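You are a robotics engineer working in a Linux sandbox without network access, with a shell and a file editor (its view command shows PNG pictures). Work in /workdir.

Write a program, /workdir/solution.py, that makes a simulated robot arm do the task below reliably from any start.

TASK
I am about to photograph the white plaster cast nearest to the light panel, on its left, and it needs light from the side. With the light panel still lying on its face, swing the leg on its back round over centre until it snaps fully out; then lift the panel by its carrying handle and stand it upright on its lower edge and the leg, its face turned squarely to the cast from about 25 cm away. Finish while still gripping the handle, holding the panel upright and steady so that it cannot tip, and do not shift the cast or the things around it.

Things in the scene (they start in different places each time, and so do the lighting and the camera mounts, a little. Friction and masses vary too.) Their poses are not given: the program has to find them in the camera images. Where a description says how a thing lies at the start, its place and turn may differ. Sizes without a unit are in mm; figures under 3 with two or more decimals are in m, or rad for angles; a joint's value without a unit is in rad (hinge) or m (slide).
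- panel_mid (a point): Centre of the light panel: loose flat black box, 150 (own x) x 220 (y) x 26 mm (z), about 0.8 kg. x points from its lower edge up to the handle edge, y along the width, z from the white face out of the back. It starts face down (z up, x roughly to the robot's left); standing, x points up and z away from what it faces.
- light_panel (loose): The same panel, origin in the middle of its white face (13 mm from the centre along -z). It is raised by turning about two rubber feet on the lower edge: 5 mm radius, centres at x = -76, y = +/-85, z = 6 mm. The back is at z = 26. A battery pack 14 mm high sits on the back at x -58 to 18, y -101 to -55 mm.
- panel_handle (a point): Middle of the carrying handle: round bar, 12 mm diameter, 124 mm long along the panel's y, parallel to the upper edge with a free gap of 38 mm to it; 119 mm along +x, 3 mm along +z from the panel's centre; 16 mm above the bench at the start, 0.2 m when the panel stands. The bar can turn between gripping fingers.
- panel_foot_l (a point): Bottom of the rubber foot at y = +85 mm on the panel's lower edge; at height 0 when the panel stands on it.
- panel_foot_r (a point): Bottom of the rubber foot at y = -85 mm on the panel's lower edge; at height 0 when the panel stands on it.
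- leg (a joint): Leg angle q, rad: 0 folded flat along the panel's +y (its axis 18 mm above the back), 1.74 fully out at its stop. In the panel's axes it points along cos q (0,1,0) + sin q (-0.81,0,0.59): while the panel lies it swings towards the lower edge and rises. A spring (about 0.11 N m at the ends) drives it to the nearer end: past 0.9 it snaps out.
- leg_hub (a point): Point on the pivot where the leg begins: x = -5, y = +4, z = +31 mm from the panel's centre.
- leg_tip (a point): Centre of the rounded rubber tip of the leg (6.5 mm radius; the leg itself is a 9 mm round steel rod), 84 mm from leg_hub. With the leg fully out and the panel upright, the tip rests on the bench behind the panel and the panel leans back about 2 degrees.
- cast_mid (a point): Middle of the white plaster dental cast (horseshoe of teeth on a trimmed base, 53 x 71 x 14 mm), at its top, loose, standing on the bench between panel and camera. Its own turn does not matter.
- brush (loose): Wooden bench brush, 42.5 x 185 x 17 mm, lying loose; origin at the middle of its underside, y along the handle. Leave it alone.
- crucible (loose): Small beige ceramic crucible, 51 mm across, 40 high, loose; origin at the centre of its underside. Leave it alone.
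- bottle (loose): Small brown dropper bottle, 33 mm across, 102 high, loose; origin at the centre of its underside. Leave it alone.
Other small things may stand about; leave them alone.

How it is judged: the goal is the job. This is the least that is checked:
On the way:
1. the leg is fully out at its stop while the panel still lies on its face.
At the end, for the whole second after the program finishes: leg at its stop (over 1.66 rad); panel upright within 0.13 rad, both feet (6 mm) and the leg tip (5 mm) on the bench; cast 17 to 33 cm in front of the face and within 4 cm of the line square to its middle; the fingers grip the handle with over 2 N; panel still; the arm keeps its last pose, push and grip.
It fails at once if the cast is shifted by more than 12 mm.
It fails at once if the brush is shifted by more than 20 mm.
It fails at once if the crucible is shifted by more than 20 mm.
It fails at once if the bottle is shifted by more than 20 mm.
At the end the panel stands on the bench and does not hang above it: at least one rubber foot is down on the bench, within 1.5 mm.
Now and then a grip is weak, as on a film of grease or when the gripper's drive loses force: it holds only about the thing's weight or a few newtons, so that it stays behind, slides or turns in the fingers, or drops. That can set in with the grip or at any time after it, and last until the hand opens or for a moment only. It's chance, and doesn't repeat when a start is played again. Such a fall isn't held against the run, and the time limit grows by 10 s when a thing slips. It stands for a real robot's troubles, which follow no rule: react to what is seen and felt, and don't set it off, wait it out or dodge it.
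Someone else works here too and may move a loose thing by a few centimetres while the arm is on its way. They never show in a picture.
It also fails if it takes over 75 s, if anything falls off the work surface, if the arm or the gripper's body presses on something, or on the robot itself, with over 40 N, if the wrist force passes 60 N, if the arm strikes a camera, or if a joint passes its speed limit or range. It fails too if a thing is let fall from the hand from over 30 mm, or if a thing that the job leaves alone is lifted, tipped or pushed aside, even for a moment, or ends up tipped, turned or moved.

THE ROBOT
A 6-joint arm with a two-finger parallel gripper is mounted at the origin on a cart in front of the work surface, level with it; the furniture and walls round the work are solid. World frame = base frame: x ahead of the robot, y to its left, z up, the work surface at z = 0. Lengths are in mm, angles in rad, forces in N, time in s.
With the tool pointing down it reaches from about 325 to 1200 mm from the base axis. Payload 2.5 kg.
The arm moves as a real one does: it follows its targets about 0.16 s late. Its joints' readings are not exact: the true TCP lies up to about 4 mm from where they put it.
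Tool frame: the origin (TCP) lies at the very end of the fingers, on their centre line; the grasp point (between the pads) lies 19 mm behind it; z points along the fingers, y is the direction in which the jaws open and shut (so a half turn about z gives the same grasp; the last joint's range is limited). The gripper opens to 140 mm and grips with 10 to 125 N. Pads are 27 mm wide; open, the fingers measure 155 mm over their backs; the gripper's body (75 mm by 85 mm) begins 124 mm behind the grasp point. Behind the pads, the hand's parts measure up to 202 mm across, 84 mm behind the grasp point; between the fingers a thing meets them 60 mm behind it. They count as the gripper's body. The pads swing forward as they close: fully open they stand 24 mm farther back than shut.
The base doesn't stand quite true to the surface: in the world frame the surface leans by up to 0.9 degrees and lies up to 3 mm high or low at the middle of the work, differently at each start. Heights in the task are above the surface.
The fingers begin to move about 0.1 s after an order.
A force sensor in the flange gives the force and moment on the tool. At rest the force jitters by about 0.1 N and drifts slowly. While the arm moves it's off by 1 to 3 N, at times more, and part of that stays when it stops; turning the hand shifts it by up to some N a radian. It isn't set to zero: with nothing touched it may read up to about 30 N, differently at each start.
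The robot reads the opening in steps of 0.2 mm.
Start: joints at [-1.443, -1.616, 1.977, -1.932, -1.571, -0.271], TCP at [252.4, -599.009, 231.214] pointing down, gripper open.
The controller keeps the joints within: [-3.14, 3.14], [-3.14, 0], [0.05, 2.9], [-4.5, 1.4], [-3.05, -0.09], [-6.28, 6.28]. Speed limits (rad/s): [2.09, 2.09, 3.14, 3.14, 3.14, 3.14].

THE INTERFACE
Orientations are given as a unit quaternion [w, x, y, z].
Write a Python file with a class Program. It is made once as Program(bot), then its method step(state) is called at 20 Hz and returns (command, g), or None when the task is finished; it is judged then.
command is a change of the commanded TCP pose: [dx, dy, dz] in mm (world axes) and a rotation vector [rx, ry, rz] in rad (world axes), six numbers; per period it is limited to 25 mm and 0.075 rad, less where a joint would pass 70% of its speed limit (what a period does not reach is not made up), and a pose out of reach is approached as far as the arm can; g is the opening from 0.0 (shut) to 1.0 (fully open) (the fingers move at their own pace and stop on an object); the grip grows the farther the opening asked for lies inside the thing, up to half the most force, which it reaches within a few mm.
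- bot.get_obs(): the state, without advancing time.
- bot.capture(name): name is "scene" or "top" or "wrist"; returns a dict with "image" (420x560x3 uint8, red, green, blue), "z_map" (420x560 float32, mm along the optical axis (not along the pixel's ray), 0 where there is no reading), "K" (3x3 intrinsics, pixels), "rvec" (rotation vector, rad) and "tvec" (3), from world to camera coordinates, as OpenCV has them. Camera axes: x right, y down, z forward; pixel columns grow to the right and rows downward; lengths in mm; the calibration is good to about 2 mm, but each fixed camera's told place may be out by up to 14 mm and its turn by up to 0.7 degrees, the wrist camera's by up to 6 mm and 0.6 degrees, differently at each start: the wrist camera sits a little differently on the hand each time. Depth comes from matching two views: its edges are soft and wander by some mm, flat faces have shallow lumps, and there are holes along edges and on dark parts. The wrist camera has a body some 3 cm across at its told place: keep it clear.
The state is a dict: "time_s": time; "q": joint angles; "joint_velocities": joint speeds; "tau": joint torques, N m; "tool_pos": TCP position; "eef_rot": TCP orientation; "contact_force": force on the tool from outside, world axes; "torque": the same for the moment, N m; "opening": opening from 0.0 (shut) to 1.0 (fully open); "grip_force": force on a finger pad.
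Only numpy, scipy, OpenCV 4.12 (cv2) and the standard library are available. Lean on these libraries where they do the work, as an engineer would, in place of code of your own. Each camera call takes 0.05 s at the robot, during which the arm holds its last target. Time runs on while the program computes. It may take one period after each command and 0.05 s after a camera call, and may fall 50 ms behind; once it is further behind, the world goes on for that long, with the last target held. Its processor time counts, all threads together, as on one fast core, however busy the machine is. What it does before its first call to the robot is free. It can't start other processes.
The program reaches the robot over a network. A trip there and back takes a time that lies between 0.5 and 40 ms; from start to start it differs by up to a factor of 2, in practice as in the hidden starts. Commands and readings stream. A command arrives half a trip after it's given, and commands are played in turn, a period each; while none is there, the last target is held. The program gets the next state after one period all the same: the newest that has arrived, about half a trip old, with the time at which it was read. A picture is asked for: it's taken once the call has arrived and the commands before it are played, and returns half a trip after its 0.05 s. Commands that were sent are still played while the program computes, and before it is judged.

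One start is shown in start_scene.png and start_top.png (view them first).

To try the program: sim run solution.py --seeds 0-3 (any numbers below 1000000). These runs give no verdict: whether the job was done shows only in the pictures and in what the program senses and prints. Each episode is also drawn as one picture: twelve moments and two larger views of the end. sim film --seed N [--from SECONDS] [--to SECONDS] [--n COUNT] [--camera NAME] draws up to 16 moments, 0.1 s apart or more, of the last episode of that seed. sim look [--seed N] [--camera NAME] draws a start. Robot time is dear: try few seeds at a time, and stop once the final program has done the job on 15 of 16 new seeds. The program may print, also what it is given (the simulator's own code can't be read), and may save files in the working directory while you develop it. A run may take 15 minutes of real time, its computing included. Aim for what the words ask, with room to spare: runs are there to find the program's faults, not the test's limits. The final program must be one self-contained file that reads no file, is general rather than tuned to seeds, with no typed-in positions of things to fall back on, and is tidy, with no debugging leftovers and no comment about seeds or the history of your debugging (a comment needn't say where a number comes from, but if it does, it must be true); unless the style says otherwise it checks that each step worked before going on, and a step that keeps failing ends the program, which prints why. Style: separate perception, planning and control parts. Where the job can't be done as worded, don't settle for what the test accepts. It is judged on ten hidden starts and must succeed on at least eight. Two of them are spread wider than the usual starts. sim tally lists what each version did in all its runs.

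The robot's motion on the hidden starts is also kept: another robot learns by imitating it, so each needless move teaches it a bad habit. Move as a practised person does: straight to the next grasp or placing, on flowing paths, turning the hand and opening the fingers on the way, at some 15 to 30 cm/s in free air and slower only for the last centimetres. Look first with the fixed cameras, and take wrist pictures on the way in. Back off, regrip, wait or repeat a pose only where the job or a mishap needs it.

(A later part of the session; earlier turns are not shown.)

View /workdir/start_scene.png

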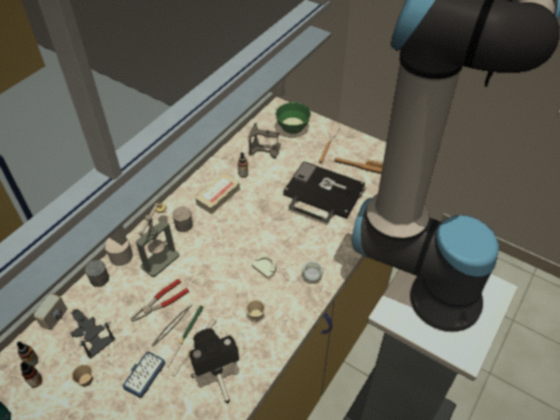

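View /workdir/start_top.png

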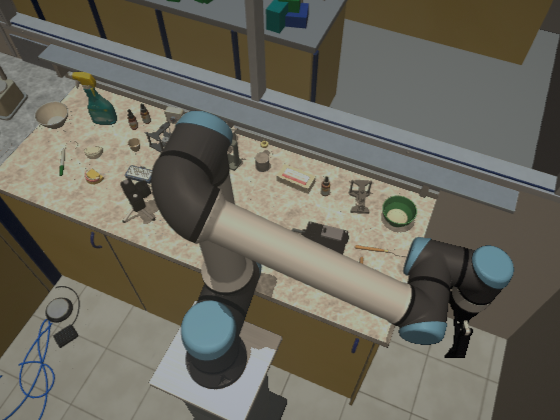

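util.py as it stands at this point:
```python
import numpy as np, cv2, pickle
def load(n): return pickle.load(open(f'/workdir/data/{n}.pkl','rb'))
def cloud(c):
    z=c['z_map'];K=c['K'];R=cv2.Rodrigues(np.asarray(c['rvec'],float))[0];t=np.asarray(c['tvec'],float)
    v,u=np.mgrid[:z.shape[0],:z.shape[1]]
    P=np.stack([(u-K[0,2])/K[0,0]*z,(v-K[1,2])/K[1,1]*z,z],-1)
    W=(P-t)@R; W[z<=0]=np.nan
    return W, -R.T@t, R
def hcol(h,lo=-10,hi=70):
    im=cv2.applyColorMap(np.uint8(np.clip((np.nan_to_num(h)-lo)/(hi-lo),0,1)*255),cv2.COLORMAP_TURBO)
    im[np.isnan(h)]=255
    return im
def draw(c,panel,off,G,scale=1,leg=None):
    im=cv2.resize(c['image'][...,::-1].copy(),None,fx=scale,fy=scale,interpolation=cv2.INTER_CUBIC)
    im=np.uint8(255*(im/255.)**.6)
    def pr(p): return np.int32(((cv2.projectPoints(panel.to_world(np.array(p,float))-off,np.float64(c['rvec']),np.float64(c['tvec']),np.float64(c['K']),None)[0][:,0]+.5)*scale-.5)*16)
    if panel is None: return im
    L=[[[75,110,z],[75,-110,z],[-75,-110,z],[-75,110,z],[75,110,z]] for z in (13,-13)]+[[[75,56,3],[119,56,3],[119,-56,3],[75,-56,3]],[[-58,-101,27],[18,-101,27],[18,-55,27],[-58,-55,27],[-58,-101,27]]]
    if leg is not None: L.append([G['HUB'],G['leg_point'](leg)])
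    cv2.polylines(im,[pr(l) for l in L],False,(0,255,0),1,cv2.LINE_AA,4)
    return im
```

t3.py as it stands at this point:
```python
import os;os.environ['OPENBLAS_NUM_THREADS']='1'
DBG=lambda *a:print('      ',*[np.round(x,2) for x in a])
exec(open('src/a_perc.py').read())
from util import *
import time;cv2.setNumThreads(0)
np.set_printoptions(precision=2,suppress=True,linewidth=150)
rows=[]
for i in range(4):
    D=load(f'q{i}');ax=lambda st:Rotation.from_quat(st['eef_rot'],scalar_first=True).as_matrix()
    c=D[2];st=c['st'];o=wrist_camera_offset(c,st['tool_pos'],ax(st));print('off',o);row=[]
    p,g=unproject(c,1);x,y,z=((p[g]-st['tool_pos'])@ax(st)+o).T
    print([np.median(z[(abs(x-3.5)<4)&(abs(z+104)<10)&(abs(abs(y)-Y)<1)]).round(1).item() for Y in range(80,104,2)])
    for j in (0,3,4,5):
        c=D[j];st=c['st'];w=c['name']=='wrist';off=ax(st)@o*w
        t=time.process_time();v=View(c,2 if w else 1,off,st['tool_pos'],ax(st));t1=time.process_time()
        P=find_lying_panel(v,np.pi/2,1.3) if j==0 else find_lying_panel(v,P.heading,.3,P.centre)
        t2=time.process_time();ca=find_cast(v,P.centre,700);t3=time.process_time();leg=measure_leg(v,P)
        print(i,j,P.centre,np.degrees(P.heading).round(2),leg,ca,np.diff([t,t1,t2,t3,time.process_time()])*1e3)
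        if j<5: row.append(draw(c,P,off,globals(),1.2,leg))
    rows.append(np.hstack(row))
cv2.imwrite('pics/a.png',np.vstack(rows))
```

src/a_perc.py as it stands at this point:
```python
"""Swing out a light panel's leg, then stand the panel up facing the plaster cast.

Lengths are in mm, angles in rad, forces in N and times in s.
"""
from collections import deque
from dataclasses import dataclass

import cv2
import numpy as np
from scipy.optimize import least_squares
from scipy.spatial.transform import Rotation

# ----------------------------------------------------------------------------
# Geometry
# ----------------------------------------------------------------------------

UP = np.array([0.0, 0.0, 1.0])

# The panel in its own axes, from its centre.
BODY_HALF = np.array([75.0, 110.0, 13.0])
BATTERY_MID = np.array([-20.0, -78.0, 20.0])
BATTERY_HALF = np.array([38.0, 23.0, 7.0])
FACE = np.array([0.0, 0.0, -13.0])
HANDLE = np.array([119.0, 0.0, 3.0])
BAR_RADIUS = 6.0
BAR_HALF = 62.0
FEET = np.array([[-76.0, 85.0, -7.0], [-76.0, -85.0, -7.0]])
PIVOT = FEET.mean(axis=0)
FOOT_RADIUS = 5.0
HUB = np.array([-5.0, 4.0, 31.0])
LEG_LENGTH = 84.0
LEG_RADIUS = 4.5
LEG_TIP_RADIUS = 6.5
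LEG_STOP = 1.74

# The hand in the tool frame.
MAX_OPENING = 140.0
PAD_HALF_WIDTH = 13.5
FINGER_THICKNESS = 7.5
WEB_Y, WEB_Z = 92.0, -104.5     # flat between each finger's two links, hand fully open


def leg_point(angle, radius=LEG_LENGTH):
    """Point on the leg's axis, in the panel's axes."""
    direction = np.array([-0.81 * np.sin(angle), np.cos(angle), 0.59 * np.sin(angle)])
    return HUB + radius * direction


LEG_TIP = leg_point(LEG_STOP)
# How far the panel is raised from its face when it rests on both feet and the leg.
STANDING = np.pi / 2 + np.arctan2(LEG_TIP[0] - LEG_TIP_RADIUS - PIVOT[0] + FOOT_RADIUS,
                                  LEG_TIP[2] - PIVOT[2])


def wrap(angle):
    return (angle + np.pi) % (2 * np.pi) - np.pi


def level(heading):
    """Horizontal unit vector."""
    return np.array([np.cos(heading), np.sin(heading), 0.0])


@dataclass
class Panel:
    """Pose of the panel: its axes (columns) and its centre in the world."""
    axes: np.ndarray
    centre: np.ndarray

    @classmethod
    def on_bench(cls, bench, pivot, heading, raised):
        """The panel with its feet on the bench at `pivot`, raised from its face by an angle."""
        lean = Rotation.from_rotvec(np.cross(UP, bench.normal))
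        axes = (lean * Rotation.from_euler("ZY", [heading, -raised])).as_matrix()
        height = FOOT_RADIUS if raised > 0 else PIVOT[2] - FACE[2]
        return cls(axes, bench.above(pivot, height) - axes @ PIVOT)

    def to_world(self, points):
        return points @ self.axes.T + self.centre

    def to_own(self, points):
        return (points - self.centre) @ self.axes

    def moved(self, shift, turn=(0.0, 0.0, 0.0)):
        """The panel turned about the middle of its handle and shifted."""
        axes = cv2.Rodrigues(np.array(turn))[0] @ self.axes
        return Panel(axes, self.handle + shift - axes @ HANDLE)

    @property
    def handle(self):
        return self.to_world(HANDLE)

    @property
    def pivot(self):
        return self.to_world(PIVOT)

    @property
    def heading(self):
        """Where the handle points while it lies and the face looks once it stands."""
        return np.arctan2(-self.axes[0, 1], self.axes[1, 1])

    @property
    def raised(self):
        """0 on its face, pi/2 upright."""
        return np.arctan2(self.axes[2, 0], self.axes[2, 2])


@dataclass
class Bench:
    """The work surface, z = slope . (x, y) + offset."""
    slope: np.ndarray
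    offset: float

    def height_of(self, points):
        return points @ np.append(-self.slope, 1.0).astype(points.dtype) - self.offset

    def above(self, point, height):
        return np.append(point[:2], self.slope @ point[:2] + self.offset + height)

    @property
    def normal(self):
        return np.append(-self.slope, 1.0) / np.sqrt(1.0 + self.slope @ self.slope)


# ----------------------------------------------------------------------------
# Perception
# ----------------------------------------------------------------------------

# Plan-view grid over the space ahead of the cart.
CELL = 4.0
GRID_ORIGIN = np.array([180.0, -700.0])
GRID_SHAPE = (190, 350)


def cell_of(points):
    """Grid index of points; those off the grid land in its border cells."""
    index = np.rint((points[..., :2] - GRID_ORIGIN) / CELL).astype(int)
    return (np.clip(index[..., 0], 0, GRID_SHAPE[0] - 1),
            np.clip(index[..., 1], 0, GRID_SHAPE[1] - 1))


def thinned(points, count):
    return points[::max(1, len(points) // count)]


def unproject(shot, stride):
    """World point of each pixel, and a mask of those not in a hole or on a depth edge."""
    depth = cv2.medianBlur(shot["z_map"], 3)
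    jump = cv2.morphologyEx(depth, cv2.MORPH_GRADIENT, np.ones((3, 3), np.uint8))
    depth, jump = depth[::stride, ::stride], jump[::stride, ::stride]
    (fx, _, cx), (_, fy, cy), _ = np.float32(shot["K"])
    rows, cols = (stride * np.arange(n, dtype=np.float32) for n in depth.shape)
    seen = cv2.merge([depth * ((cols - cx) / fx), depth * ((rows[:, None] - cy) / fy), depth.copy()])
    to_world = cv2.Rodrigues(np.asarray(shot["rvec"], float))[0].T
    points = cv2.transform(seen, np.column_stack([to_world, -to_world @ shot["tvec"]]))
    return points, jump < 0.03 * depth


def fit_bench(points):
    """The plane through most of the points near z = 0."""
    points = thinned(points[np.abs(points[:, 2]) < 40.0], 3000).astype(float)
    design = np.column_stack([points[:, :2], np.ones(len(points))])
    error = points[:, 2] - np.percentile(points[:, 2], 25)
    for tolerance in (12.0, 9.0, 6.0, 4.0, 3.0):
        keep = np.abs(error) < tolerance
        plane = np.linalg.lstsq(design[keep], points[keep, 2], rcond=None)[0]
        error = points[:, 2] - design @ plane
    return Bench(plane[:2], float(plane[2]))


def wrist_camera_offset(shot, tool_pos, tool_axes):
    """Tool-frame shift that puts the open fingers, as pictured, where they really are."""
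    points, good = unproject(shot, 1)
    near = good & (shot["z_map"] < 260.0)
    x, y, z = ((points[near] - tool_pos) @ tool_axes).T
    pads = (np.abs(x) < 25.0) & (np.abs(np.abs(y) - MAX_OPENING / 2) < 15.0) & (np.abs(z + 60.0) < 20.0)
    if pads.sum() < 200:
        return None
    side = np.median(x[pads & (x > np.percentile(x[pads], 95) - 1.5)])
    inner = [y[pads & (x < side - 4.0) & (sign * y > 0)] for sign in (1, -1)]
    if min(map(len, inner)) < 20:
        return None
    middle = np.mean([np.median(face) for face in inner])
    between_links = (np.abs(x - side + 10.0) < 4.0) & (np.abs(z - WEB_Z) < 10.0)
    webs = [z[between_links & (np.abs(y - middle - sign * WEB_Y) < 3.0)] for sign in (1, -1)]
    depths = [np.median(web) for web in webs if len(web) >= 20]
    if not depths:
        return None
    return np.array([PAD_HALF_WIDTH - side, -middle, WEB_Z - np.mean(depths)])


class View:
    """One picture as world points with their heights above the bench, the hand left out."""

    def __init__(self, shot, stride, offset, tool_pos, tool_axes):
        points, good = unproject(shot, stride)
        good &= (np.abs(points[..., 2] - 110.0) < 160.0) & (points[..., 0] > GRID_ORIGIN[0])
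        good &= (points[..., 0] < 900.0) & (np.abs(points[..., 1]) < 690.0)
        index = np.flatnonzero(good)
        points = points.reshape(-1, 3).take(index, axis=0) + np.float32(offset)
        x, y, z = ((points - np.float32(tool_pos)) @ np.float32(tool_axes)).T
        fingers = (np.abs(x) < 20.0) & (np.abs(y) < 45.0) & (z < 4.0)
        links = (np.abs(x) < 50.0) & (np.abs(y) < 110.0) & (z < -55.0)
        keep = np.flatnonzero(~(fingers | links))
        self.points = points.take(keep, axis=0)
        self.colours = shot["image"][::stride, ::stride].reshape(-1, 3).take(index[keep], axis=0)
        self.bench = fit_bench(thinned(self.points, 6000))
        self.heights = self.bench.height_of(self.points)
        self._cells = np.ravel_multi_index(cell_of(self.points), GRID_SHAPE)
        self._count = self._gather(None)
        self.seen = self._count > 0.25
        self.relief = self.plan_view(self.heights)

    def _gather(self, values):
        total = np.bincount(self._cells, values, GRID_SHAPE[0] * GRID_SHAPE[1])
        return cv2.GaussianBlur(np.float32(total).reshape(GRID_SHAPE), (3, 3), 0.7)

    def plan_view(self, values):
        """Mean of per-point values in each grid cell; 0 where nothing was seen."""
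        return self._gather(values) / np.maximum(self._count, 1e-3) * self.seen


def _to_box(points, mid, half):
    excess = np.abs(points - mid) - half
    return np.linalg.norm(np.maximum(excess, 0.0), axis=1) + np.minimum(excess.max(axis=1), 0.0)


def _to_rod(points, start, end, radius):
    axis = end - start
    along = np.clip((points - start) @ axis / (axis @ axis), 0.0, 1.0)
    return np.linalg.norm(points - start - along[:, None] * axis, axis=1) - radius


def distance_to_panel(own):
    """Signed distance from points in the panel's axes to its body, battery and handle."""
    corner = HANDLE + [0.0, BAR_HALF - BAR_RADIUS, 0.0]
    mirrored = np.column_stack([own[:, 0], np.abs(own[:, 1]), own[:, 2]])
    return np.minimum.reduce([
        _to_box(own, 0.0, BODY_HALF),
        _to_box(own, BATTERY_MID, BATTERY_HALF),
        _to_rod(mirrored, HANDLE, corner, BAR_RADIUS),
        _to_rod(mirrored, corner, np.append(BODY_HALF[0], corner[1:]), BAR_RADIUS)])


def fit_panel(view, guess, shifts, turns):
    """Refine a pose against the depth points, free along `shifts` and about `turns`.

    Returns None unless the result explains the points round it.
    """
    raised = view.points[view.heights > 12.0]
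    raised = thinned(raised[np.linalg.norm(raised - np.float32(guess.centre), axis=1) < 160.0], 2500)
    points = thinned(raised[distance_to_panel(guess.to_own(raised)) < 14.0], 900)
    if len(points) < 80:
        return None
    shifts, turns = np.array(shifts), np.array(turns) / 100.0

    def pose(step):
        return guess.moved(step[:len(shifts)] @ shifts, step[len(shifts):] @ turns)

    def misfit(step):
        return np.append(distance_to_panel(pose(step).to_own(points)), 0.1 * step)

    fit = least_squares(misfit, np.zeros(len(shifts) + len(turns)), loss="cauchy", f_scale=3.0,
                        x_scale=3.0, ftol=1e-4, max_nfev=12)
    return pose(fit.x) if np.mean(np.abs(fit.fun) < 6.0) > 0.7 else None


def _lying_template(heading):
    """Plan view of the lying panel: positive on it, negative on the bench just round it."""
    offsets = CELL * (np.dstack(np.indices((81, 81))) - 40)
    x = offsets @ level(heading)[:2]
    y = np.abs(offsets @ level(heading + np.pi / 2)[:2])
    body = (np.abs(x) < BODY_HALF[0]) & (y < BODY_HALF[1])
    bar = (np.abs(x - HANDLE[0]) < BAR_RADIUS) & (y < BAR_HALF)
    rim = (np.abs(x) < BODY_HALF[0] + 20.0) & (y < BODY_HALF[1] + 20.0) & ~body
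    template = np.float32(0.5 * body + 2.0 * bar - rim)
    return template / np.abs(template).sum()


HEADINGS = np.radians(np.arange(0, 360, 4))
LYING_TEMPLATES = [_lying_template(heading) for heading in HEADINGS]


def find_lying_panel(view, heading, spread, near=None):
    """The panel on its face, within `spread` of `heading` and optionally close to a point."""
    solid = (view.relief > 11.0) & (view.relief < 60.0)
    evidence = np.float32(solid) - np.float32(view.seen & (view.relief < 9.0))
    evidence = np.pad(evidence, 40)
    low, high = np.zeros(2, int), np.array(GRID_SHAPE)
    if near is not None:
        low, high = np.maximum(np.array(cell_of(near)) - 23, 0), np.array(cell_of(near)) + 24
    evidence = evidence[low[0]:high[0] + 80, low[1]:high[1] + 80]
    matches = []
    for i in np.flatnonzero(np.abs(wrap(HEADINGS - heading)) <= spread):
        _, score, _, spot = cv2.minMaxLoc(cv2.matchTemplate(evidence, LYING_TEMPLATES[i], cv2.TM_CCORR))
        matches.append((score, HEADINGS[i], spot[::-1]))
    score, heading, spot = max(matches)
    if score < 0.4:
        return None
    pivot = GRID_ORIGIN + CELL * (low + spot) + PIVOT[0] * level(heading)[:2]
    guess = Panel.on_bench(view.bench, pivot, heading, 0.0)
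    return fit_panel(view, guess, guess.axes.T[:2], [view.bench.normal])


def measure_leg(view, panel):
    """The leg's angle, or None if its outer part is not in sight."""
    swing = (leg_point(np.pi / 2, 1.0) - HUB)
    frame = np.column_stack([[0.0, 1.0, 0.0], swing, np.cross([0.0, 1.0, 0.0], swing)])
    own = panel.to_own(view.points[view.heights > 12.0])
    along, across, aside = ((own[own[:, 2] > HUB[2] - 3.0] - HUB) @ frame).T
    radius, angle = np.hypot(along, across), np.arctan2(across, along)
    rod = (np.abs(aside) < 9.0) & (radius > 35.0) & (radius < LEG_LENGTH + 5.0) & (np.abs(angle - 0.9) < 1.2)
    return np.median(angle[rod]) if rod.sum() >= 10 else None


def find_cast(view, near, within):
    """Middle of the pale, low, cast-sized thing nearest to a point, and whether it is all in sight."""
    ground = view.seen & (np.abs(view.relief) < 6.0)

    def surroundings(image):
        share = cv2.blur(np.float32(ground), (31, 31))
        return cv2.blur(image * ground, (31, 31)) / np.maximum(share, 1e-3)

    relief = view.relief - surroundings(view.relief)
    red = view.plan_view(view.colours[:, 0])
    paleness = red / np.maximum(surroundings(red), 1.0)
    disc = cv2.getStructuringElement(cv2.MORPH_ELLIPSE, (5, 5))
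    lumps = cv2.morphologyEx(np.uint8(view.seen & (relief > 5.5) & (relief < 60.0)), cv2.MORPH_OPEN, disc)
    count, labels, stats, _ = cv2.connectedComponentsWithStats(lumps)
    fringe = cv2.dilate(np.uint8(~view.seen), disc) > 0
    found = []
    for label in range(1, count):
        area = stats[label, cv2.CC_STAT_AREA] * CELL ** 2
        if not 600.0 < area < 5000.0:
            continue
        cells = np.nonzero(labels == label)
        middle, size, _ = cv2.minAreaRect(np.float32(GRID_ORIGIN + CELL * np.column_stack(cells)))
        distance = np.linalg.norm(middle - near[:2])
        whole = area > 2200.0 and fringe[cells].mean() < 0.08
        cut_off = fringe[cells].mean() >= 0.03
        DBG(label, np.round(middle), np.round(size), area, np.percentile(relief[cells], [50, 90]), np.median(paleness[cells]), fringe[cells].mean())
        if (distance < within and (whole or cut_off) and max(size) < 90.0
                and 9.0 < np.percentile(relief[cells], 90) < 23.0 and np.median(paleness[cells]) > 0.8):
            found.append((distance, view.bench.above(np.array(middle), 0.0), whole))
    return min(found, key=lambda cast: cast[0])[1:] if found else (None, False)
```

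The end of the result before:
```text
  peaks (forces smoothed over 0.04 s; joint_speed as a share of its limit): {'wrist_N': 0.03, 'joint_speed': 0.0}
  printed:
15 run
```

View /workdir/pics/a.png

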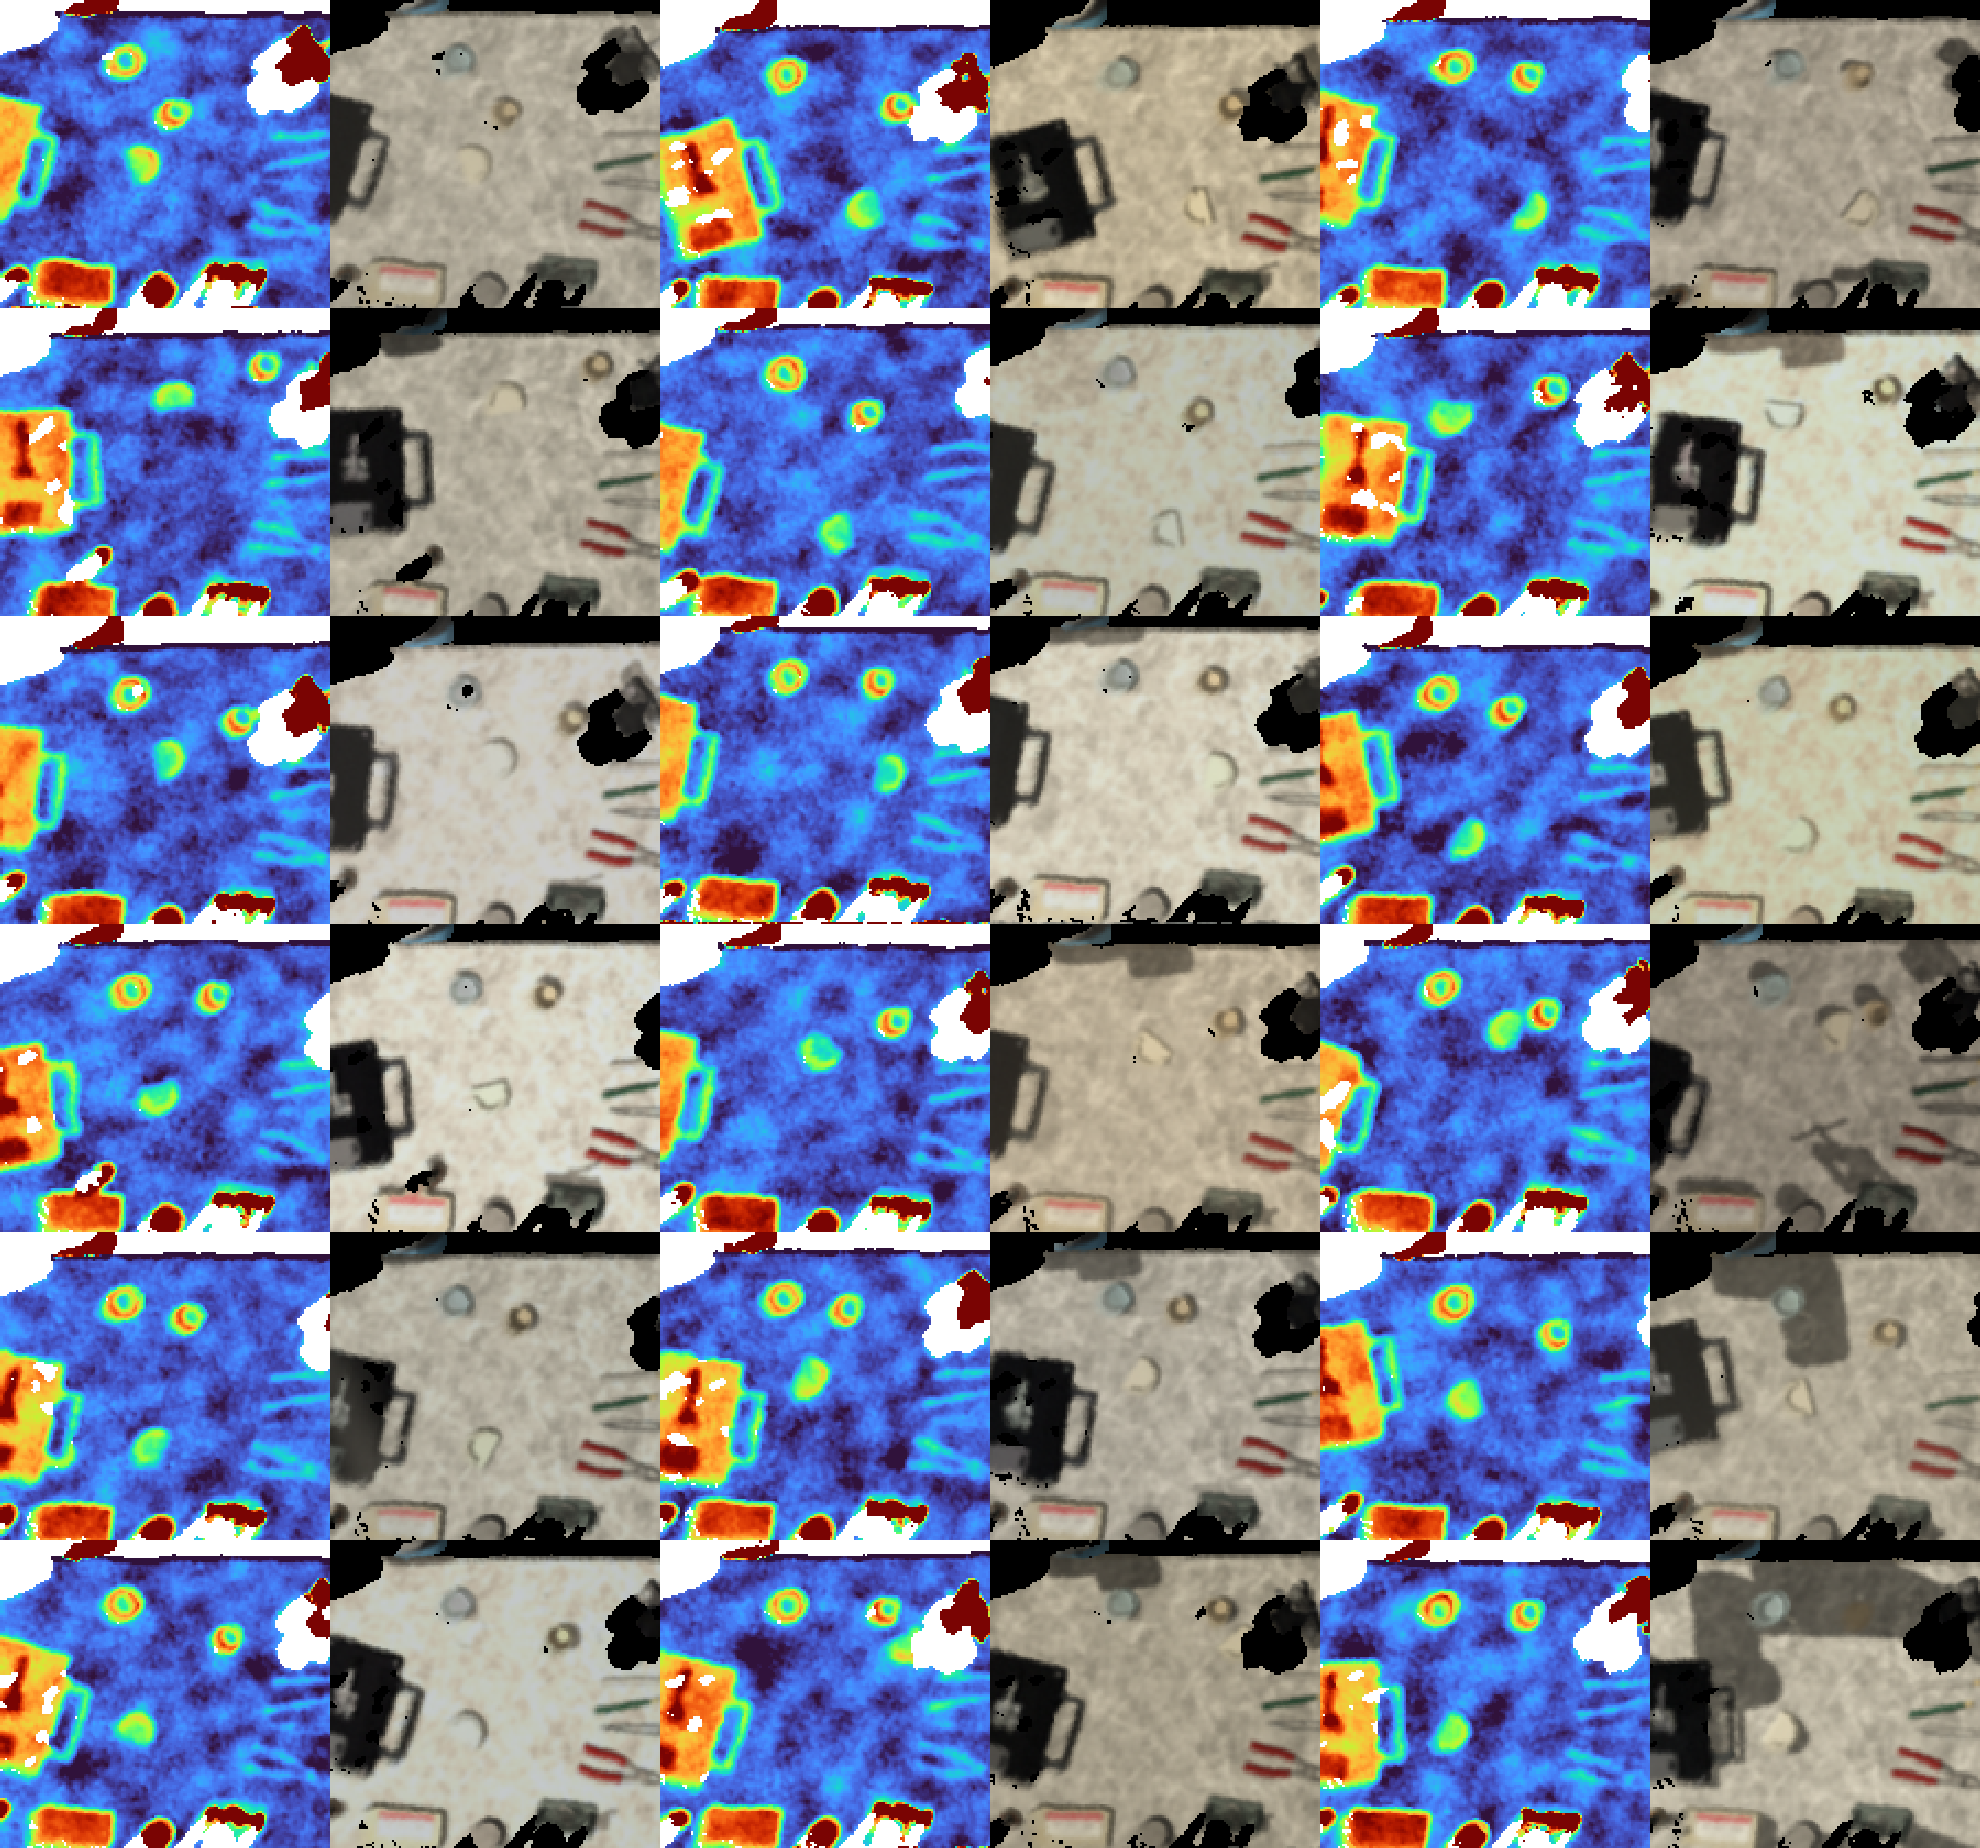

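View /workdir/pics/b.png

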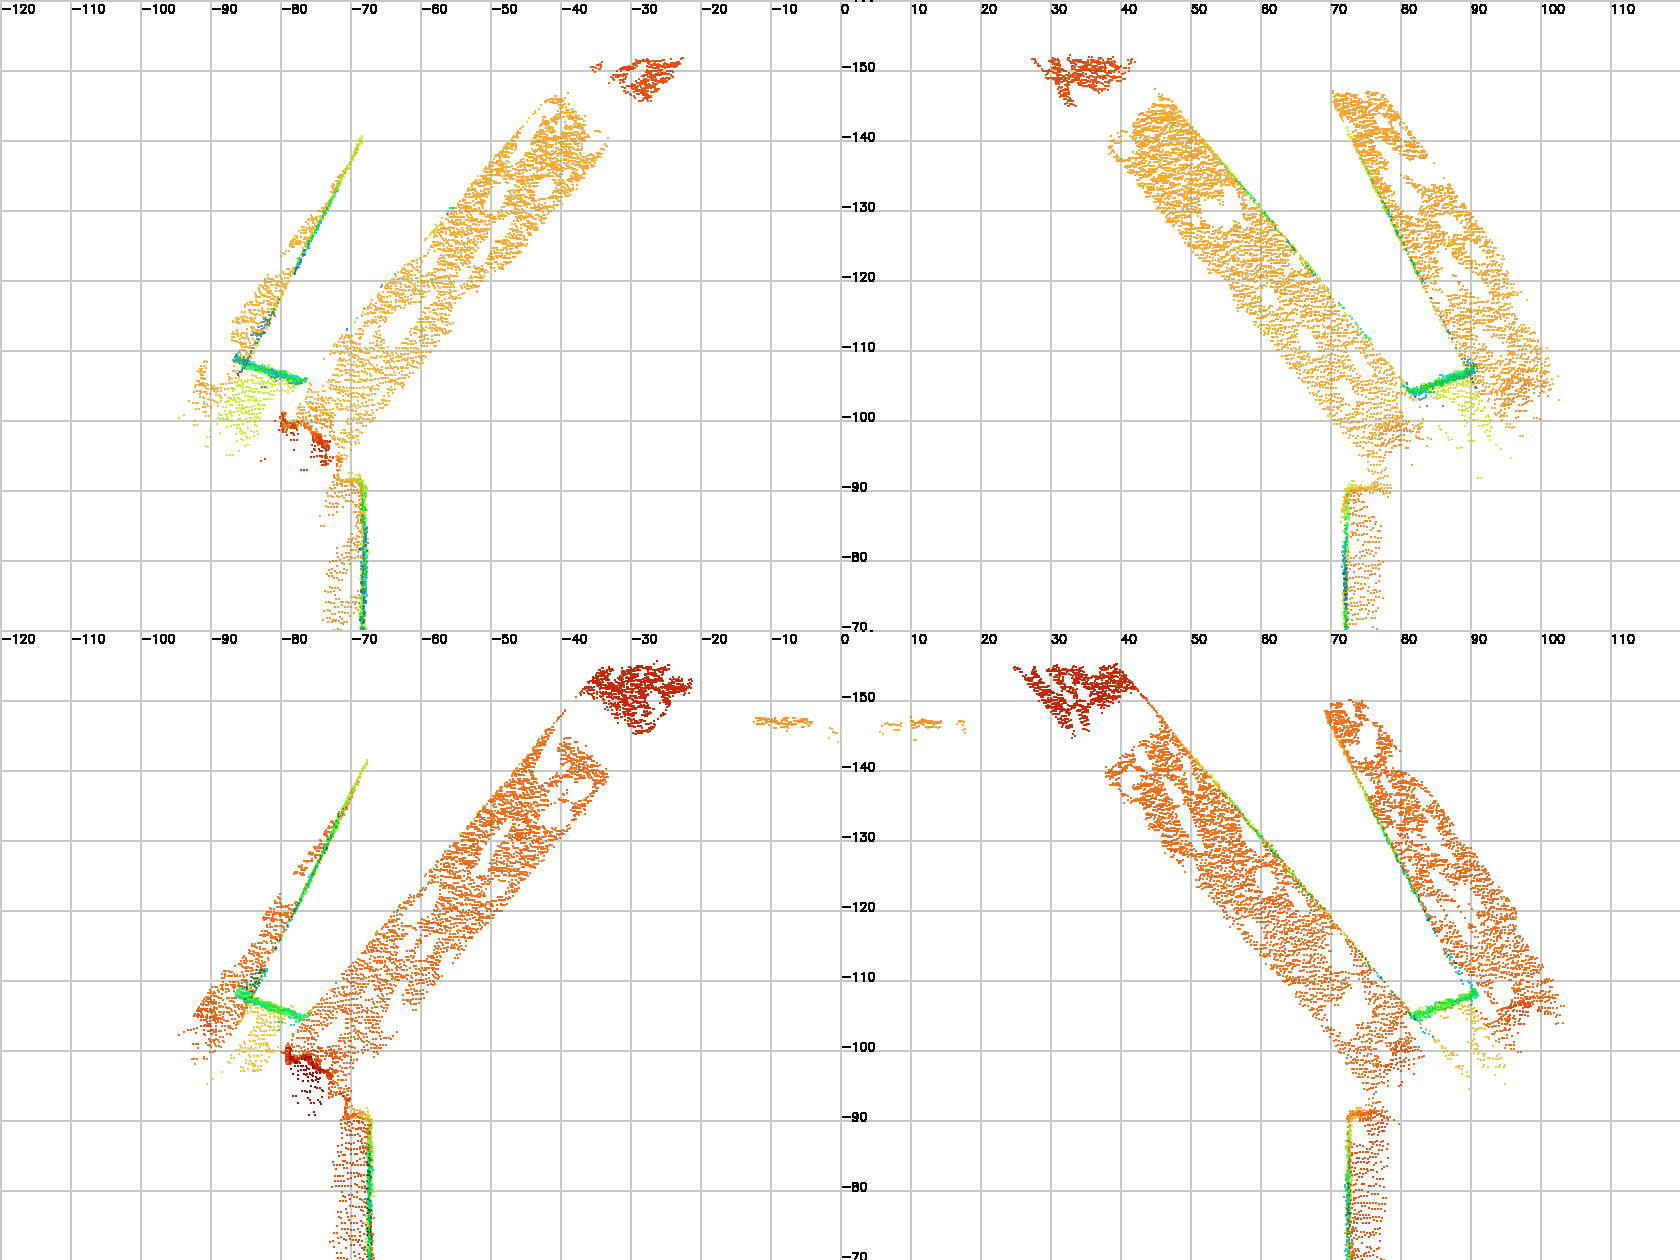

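```bash
cd /workdir; python3 - <<'E'
s=open('src/a_perc.py').read()
s=s.replace("WEB_Y, WEB_Z = 92.0, -104.5 ","WEB_Y, WEB_Z = 83.5, -104.8 ")
s=s.replace("(np.abs(x - side + 10.0) < 4.0)","(np.abs(x - side + 17.0) < 5.0)")
s=s.replace('''    def __init__(self, shot, stride, offset, tool_pos, tool_axes):
        points, good = unproject(shot, stride)
''','''    def __init__(self, shot, tool_pos, tool_axes, wrist_offset=None):
        self.close_up = wrist_offset is not None
        stride, slack = (2, 0.0) if self.close_up else (1, 30.0)
        points, good = unproject(shot, stride)
        if self.close_up:
            points += np.float32(tool_axes @ wrist_offset)
''')
s=s.replace(".take(index, axis=0) + np.float32(offset)",".take(index, axis=0)")
s=s.replace("(np.abs(x) < 20.0) & (np.abs(y) < 45.0) & (z < 4.0)","(np.abs(x) < 20.0 + slack) & (np.abs(y) < 45.0 + slack) & (z < 4.0 - slack)")
s=s.replace("(np.abs(x) < 50.0) & (np.abs(y) < 110.0) & (z < -55.0)","(np.abs(x) < 50.0 + slack) & (np.abs(y) < 110.0) & (z < -55.0)")
s=s[:s.index('def find_cast')]+'''def _ring(inner, outer):
    """Averaging kernel over the grid cells between two radii."""
    half = int(outer / CELL)
    radius = CELL * np.hypot(*(np.indices((2 * half + 1,) * 2) - half))
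    kernel = np.float32((radius >= inner) & (radius <= outer))
    return kernel / kernel.sum()


def find_cast(view, region, near):
    """The pale, low, filled mound in a grid region that is nearest to a point.

    Returns its middle and whether all of it is in sight, or None.
    """
    seen, relief = np.float32(view.seen), view.local_relief()
    green = view.plan_view(view.colours[:, 1])
    pale = np.clip((green / np.maximum(view.on_bench_around(green), 1.0) - 0.35) / 0.35, 0.0, 1.0)

    def mean_over(kernel, image):
        share = cv2.filter2D(seen, -1, kernel)
        return cv2.filter2D(seen * image, -1, kernel) / np.maximum(share, 0.5)

    filled = mean_over(_ring(0.0, 21.0), pale * np.exp(-((relief - CAST_HEIGHT) / 8.0) ** 4))
    clear_round = mean_over(_ring(42.0, 52.0), relief < 6.0)
    too_tall = mean_over(_ring(0.0, 30.0), relief > CAST_HEIGHT + 10.0)
    score = (filled * clear_round - 2.0 * too_tall) * region
    peaks = (score > max(0.5, 0.85 * score.max())) & (score >= cv2.dilate(score, np.ones((15, 15))))
    DBG(score)
    if not peaks.any():
        return None
    middle = min(CELL_XY[peaks], key=lambda spot: np.linalg.norm(spot - near[:2]))
    mound = CELL_XY[view.seen & (relief > 6.0) & (relief < CAST_HEIGHT + 12.0)]
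    for _ in range(2):
        middle = mound[np.linalg.norm(mound - middle, axis=1) < 40.0].mean(axis=0)
    whole = cv2.filter2D(seen, -1, _ring(0.0, 38.0))[cell_of(middle)] > 0.88
    return np.append(middle, 0.0), whole


def find_obstacles(view, panel):
    """Plan-view points of whatever stands on the bench, apart from the panel."""
    outline = cv2.convexHull(np.int32(cell_of(panel.to_world(PANEL_EXTREMES))[::-1]).T.copy())
    covered = cv2.fillConvexPoly(np.zeros(GRID_SHAPE, np.uint8), outline, 1)
    covered = cv2.dilate(covered, np.uint8(_ring(0.0, 14.0 if view.close_up else 24.0) > 0))
    solid = view.seen & (covered == 0) & (view.local_relief() > (3.5 if view.close_up else 9.0))
    return CELL_XY[cv2.morphologyEx(np.uint8(solid), cv2.MORPH_OPEN, np.ones((2, 2))) > 0]


def find_bench_outline(view):
    """Grid mask of the work surface."""
    flat = cv2.erode(np.uint8(view.seen & (np.abs(view.relief) < 6.0)), np.ones((5, 5)))
    return cv2.fillConvexPoly(np.zeros(GRID_SHAPE, np.uint8), cv2.convexHull(cv2.findNonZero(flat)), 1)
'''
s=s.replace('''        return self._gather(values) / np.maximum(self._count, 1e-3) * self.seen
''','''        return self._gather(values) / np.maximum(self._count, 1e-3) * self.seen

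    def on_bench_around(self, image):
        """Mean of a plan view over the bare bench round each cell."""
        bare = np.float32(self.seen & (np.abs(self.relief) < 6.0))
        return cv2.blur(image * bare, (31, 31)) / np.maximum(cv2.blur(bare, (31, 31)), 1e-3)

    def local_relief(self):
        """Heights with the depth map's broad lumps taken out."""
        return self.relief - self.on_bench_around(self.relief)
''')
s=s.replace("GRID_SHAPE = (190, 350)\n","GRID_SHAPE = (190, 350)\nCELL_XY = GRID_ORIGIN + CELL * np.dstack(np.indices(GRID_SHAPE))\n")
s=s.replace("LEG_STOP = 1.74\n","LEG_STOP = 1.74\n\nCAST_HEIGHT = 14.0\n")
s=s.replace("LEG_TIP = leg_point(LEG_STOP)\n","""LEG_TIP = leg_point(LEG_STOP)
PANEL_EXTREMES = np.vstack([
    BODY_HALF * list(product((1, -1), repeat=3)), LEG_TIP,
    HANDLE + [[BAR_RADIUS, BAR_HALF, 0.0], [BAR_RADIUS, -BAR_HALF, 0.0]],
    BATTERY_MID + BATTERY_HALF * [1, -1, 1]])
""").replace("from dataclasses import dataclass\n","from dataclasses import dataclass\nfrom itertools import product\n")
open('src/a_perc.py','w').write(s)
E
cat > t3.py <<'E'
import os;os.environ['OPENBLAS_NUM_THREADS']='1'
def DBG(sc):
    pk=(sc>=cv2.dilate(sc,np.ones((15,15))))&(sc>.1);o=np.argsort(-sc[pk])[:3];print('     ',[(round(float(a),2),*b.astype(int).tolist()) for a,b in zip(sc[pk][o],CELL_XY[pk][o])],end=' ')
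exec(open('src/a_perc.py').read())
from util import *
import time;cv2.setNumThreads(0)
np.set_printoptions(precision=1,suppress=True,linewidth=150)
rows=[]
for i in [f'q{i}' for i in range(4)]+[f's{i}' for i in range(1,16)]:
    D=load(i);ax=lambda st:Rotation.from_quat(st['eef_rot'],scalar_first=True).as_matrix()
    c=D[2];st=c['st'];o=wrist_camera_offset(c,st['tool_pos'],ax(st));print(i,'off',o);row=[]
    for j in (0,3,4,5) if i[0]=='q' else (0,):
        c=D[j];st=c['st'];w=c['name']=='wrist';off=ax(st)@o*w
        t=time.process_time();v=View(c,st['tool_pos'],ax(st),o if w else None);t1=time.process_time()
        P=find_lying_panel(v,np.pi/2,1.3) if j==0 else find_lying_panel(v,P.heading,.3,P.centre)
        t2=time.process_time();ca=find_cast(v,CELL_XY[...,1]>P.centre[1],P.centre);t3=time.process_time();leg=measure_leg(v,P)
        print(j,P.centre,np.degrees(P.heading).round(1),round(leg,2),ca,np.diff([t,t1,t2,t3])*1e3)
        if j<5: row.append(draw(c,P,off,globals(),1.2,leg))
    if i[0]=='q':rows.append(np.hstack(row))
cv2.imwrite('pics/a.png',np.vstack(rows))
E
python3 t3.py
```

View /workdir/pics/a.png

```text
q0 off [ 4.5 -1.9  1.5]
      [(0.86, 520, 152), (0.68, 520, 580), (0.67, 516, 628)] 0 [ 495.7 -131.9    7.1] 73.3 0.02 (array([514.4, 157.5,   0. ]), np.True_) [ 9.1 59.6 22.8]
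      [(0.69, 516, 152), (0.39, 356, 124), (0.2, 492, -4)] 3 [ 513.4 -127.1   17.4] 72.9 0.07 (array([515.3, 141.7,   0. ]), np.False_) [ 6.3 17.8 24. ]
      [(0.95, 532, 156), (0.32, 444, 220), (0.24, 720, 12)] 4 [ 514.  -128.2   16.8] 72.3 0.02 (array([532.1, 161. ,   0. ]), np.False_) [ 6.  16.3 22.4]
      [(0.92, 520, 152), (0.7, 524, 588), (0.7, 524, 636)] 5 [ 493.6 -132.2    6.9] 73.0 -0.02 (array([515.6, 159. ,   0. ]), np.True_) [10.  22.  23.5]
q1 off [ 1.8  2.9 -0.3]
      [(0.82, 424, 332), (0.67, 528, 588), (0.66, 520, 644)] 0 [541.8 -67.8   9.3] 73.2 0.04 (array([418.9, 335.4,   0. ]), np.False_) [ 7.6 53.5 22.5]
      [(0.22, 356, 300), (0.22, 632, 20), (0.18, 528, 44)] 3 [551.3 -77.   16.6] 74.3 0.05 None [ 5.6 22.3 20.8]
      [(0.24, 632, 24), (0.11, 528, 44)] 4 [550.9 -75.3  16.2] 73.0 0.04 None [ 5.9 19.1 20.9]
      [(0.84, 416, 352), (0.76, 456, 428), (0.67, 520, 640)] 5 [539.9 -68.    9.1] 73.8 0.02 (array([414.2, 337.8,   0. ]), np.False_) [ 8.2 21.  22.7]
q2 off [ 1.3 -0.4  2.3]
      [(0.97, 568, 132), (0.62, 540, 564), (0.55, 536, 628)] 
Traceback (most recent call last):
  File "/workdir/t3.py", line 17, in <module>
    print(j,P.centre,np.degrees(P.heading).round(1),round(leg,2),ca,np.diff([t,t1,t2,t3])*1e3)
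                                                    ~~~~~^^^^^^^
TypeError: type NoneType doesn't define __round__ method
```

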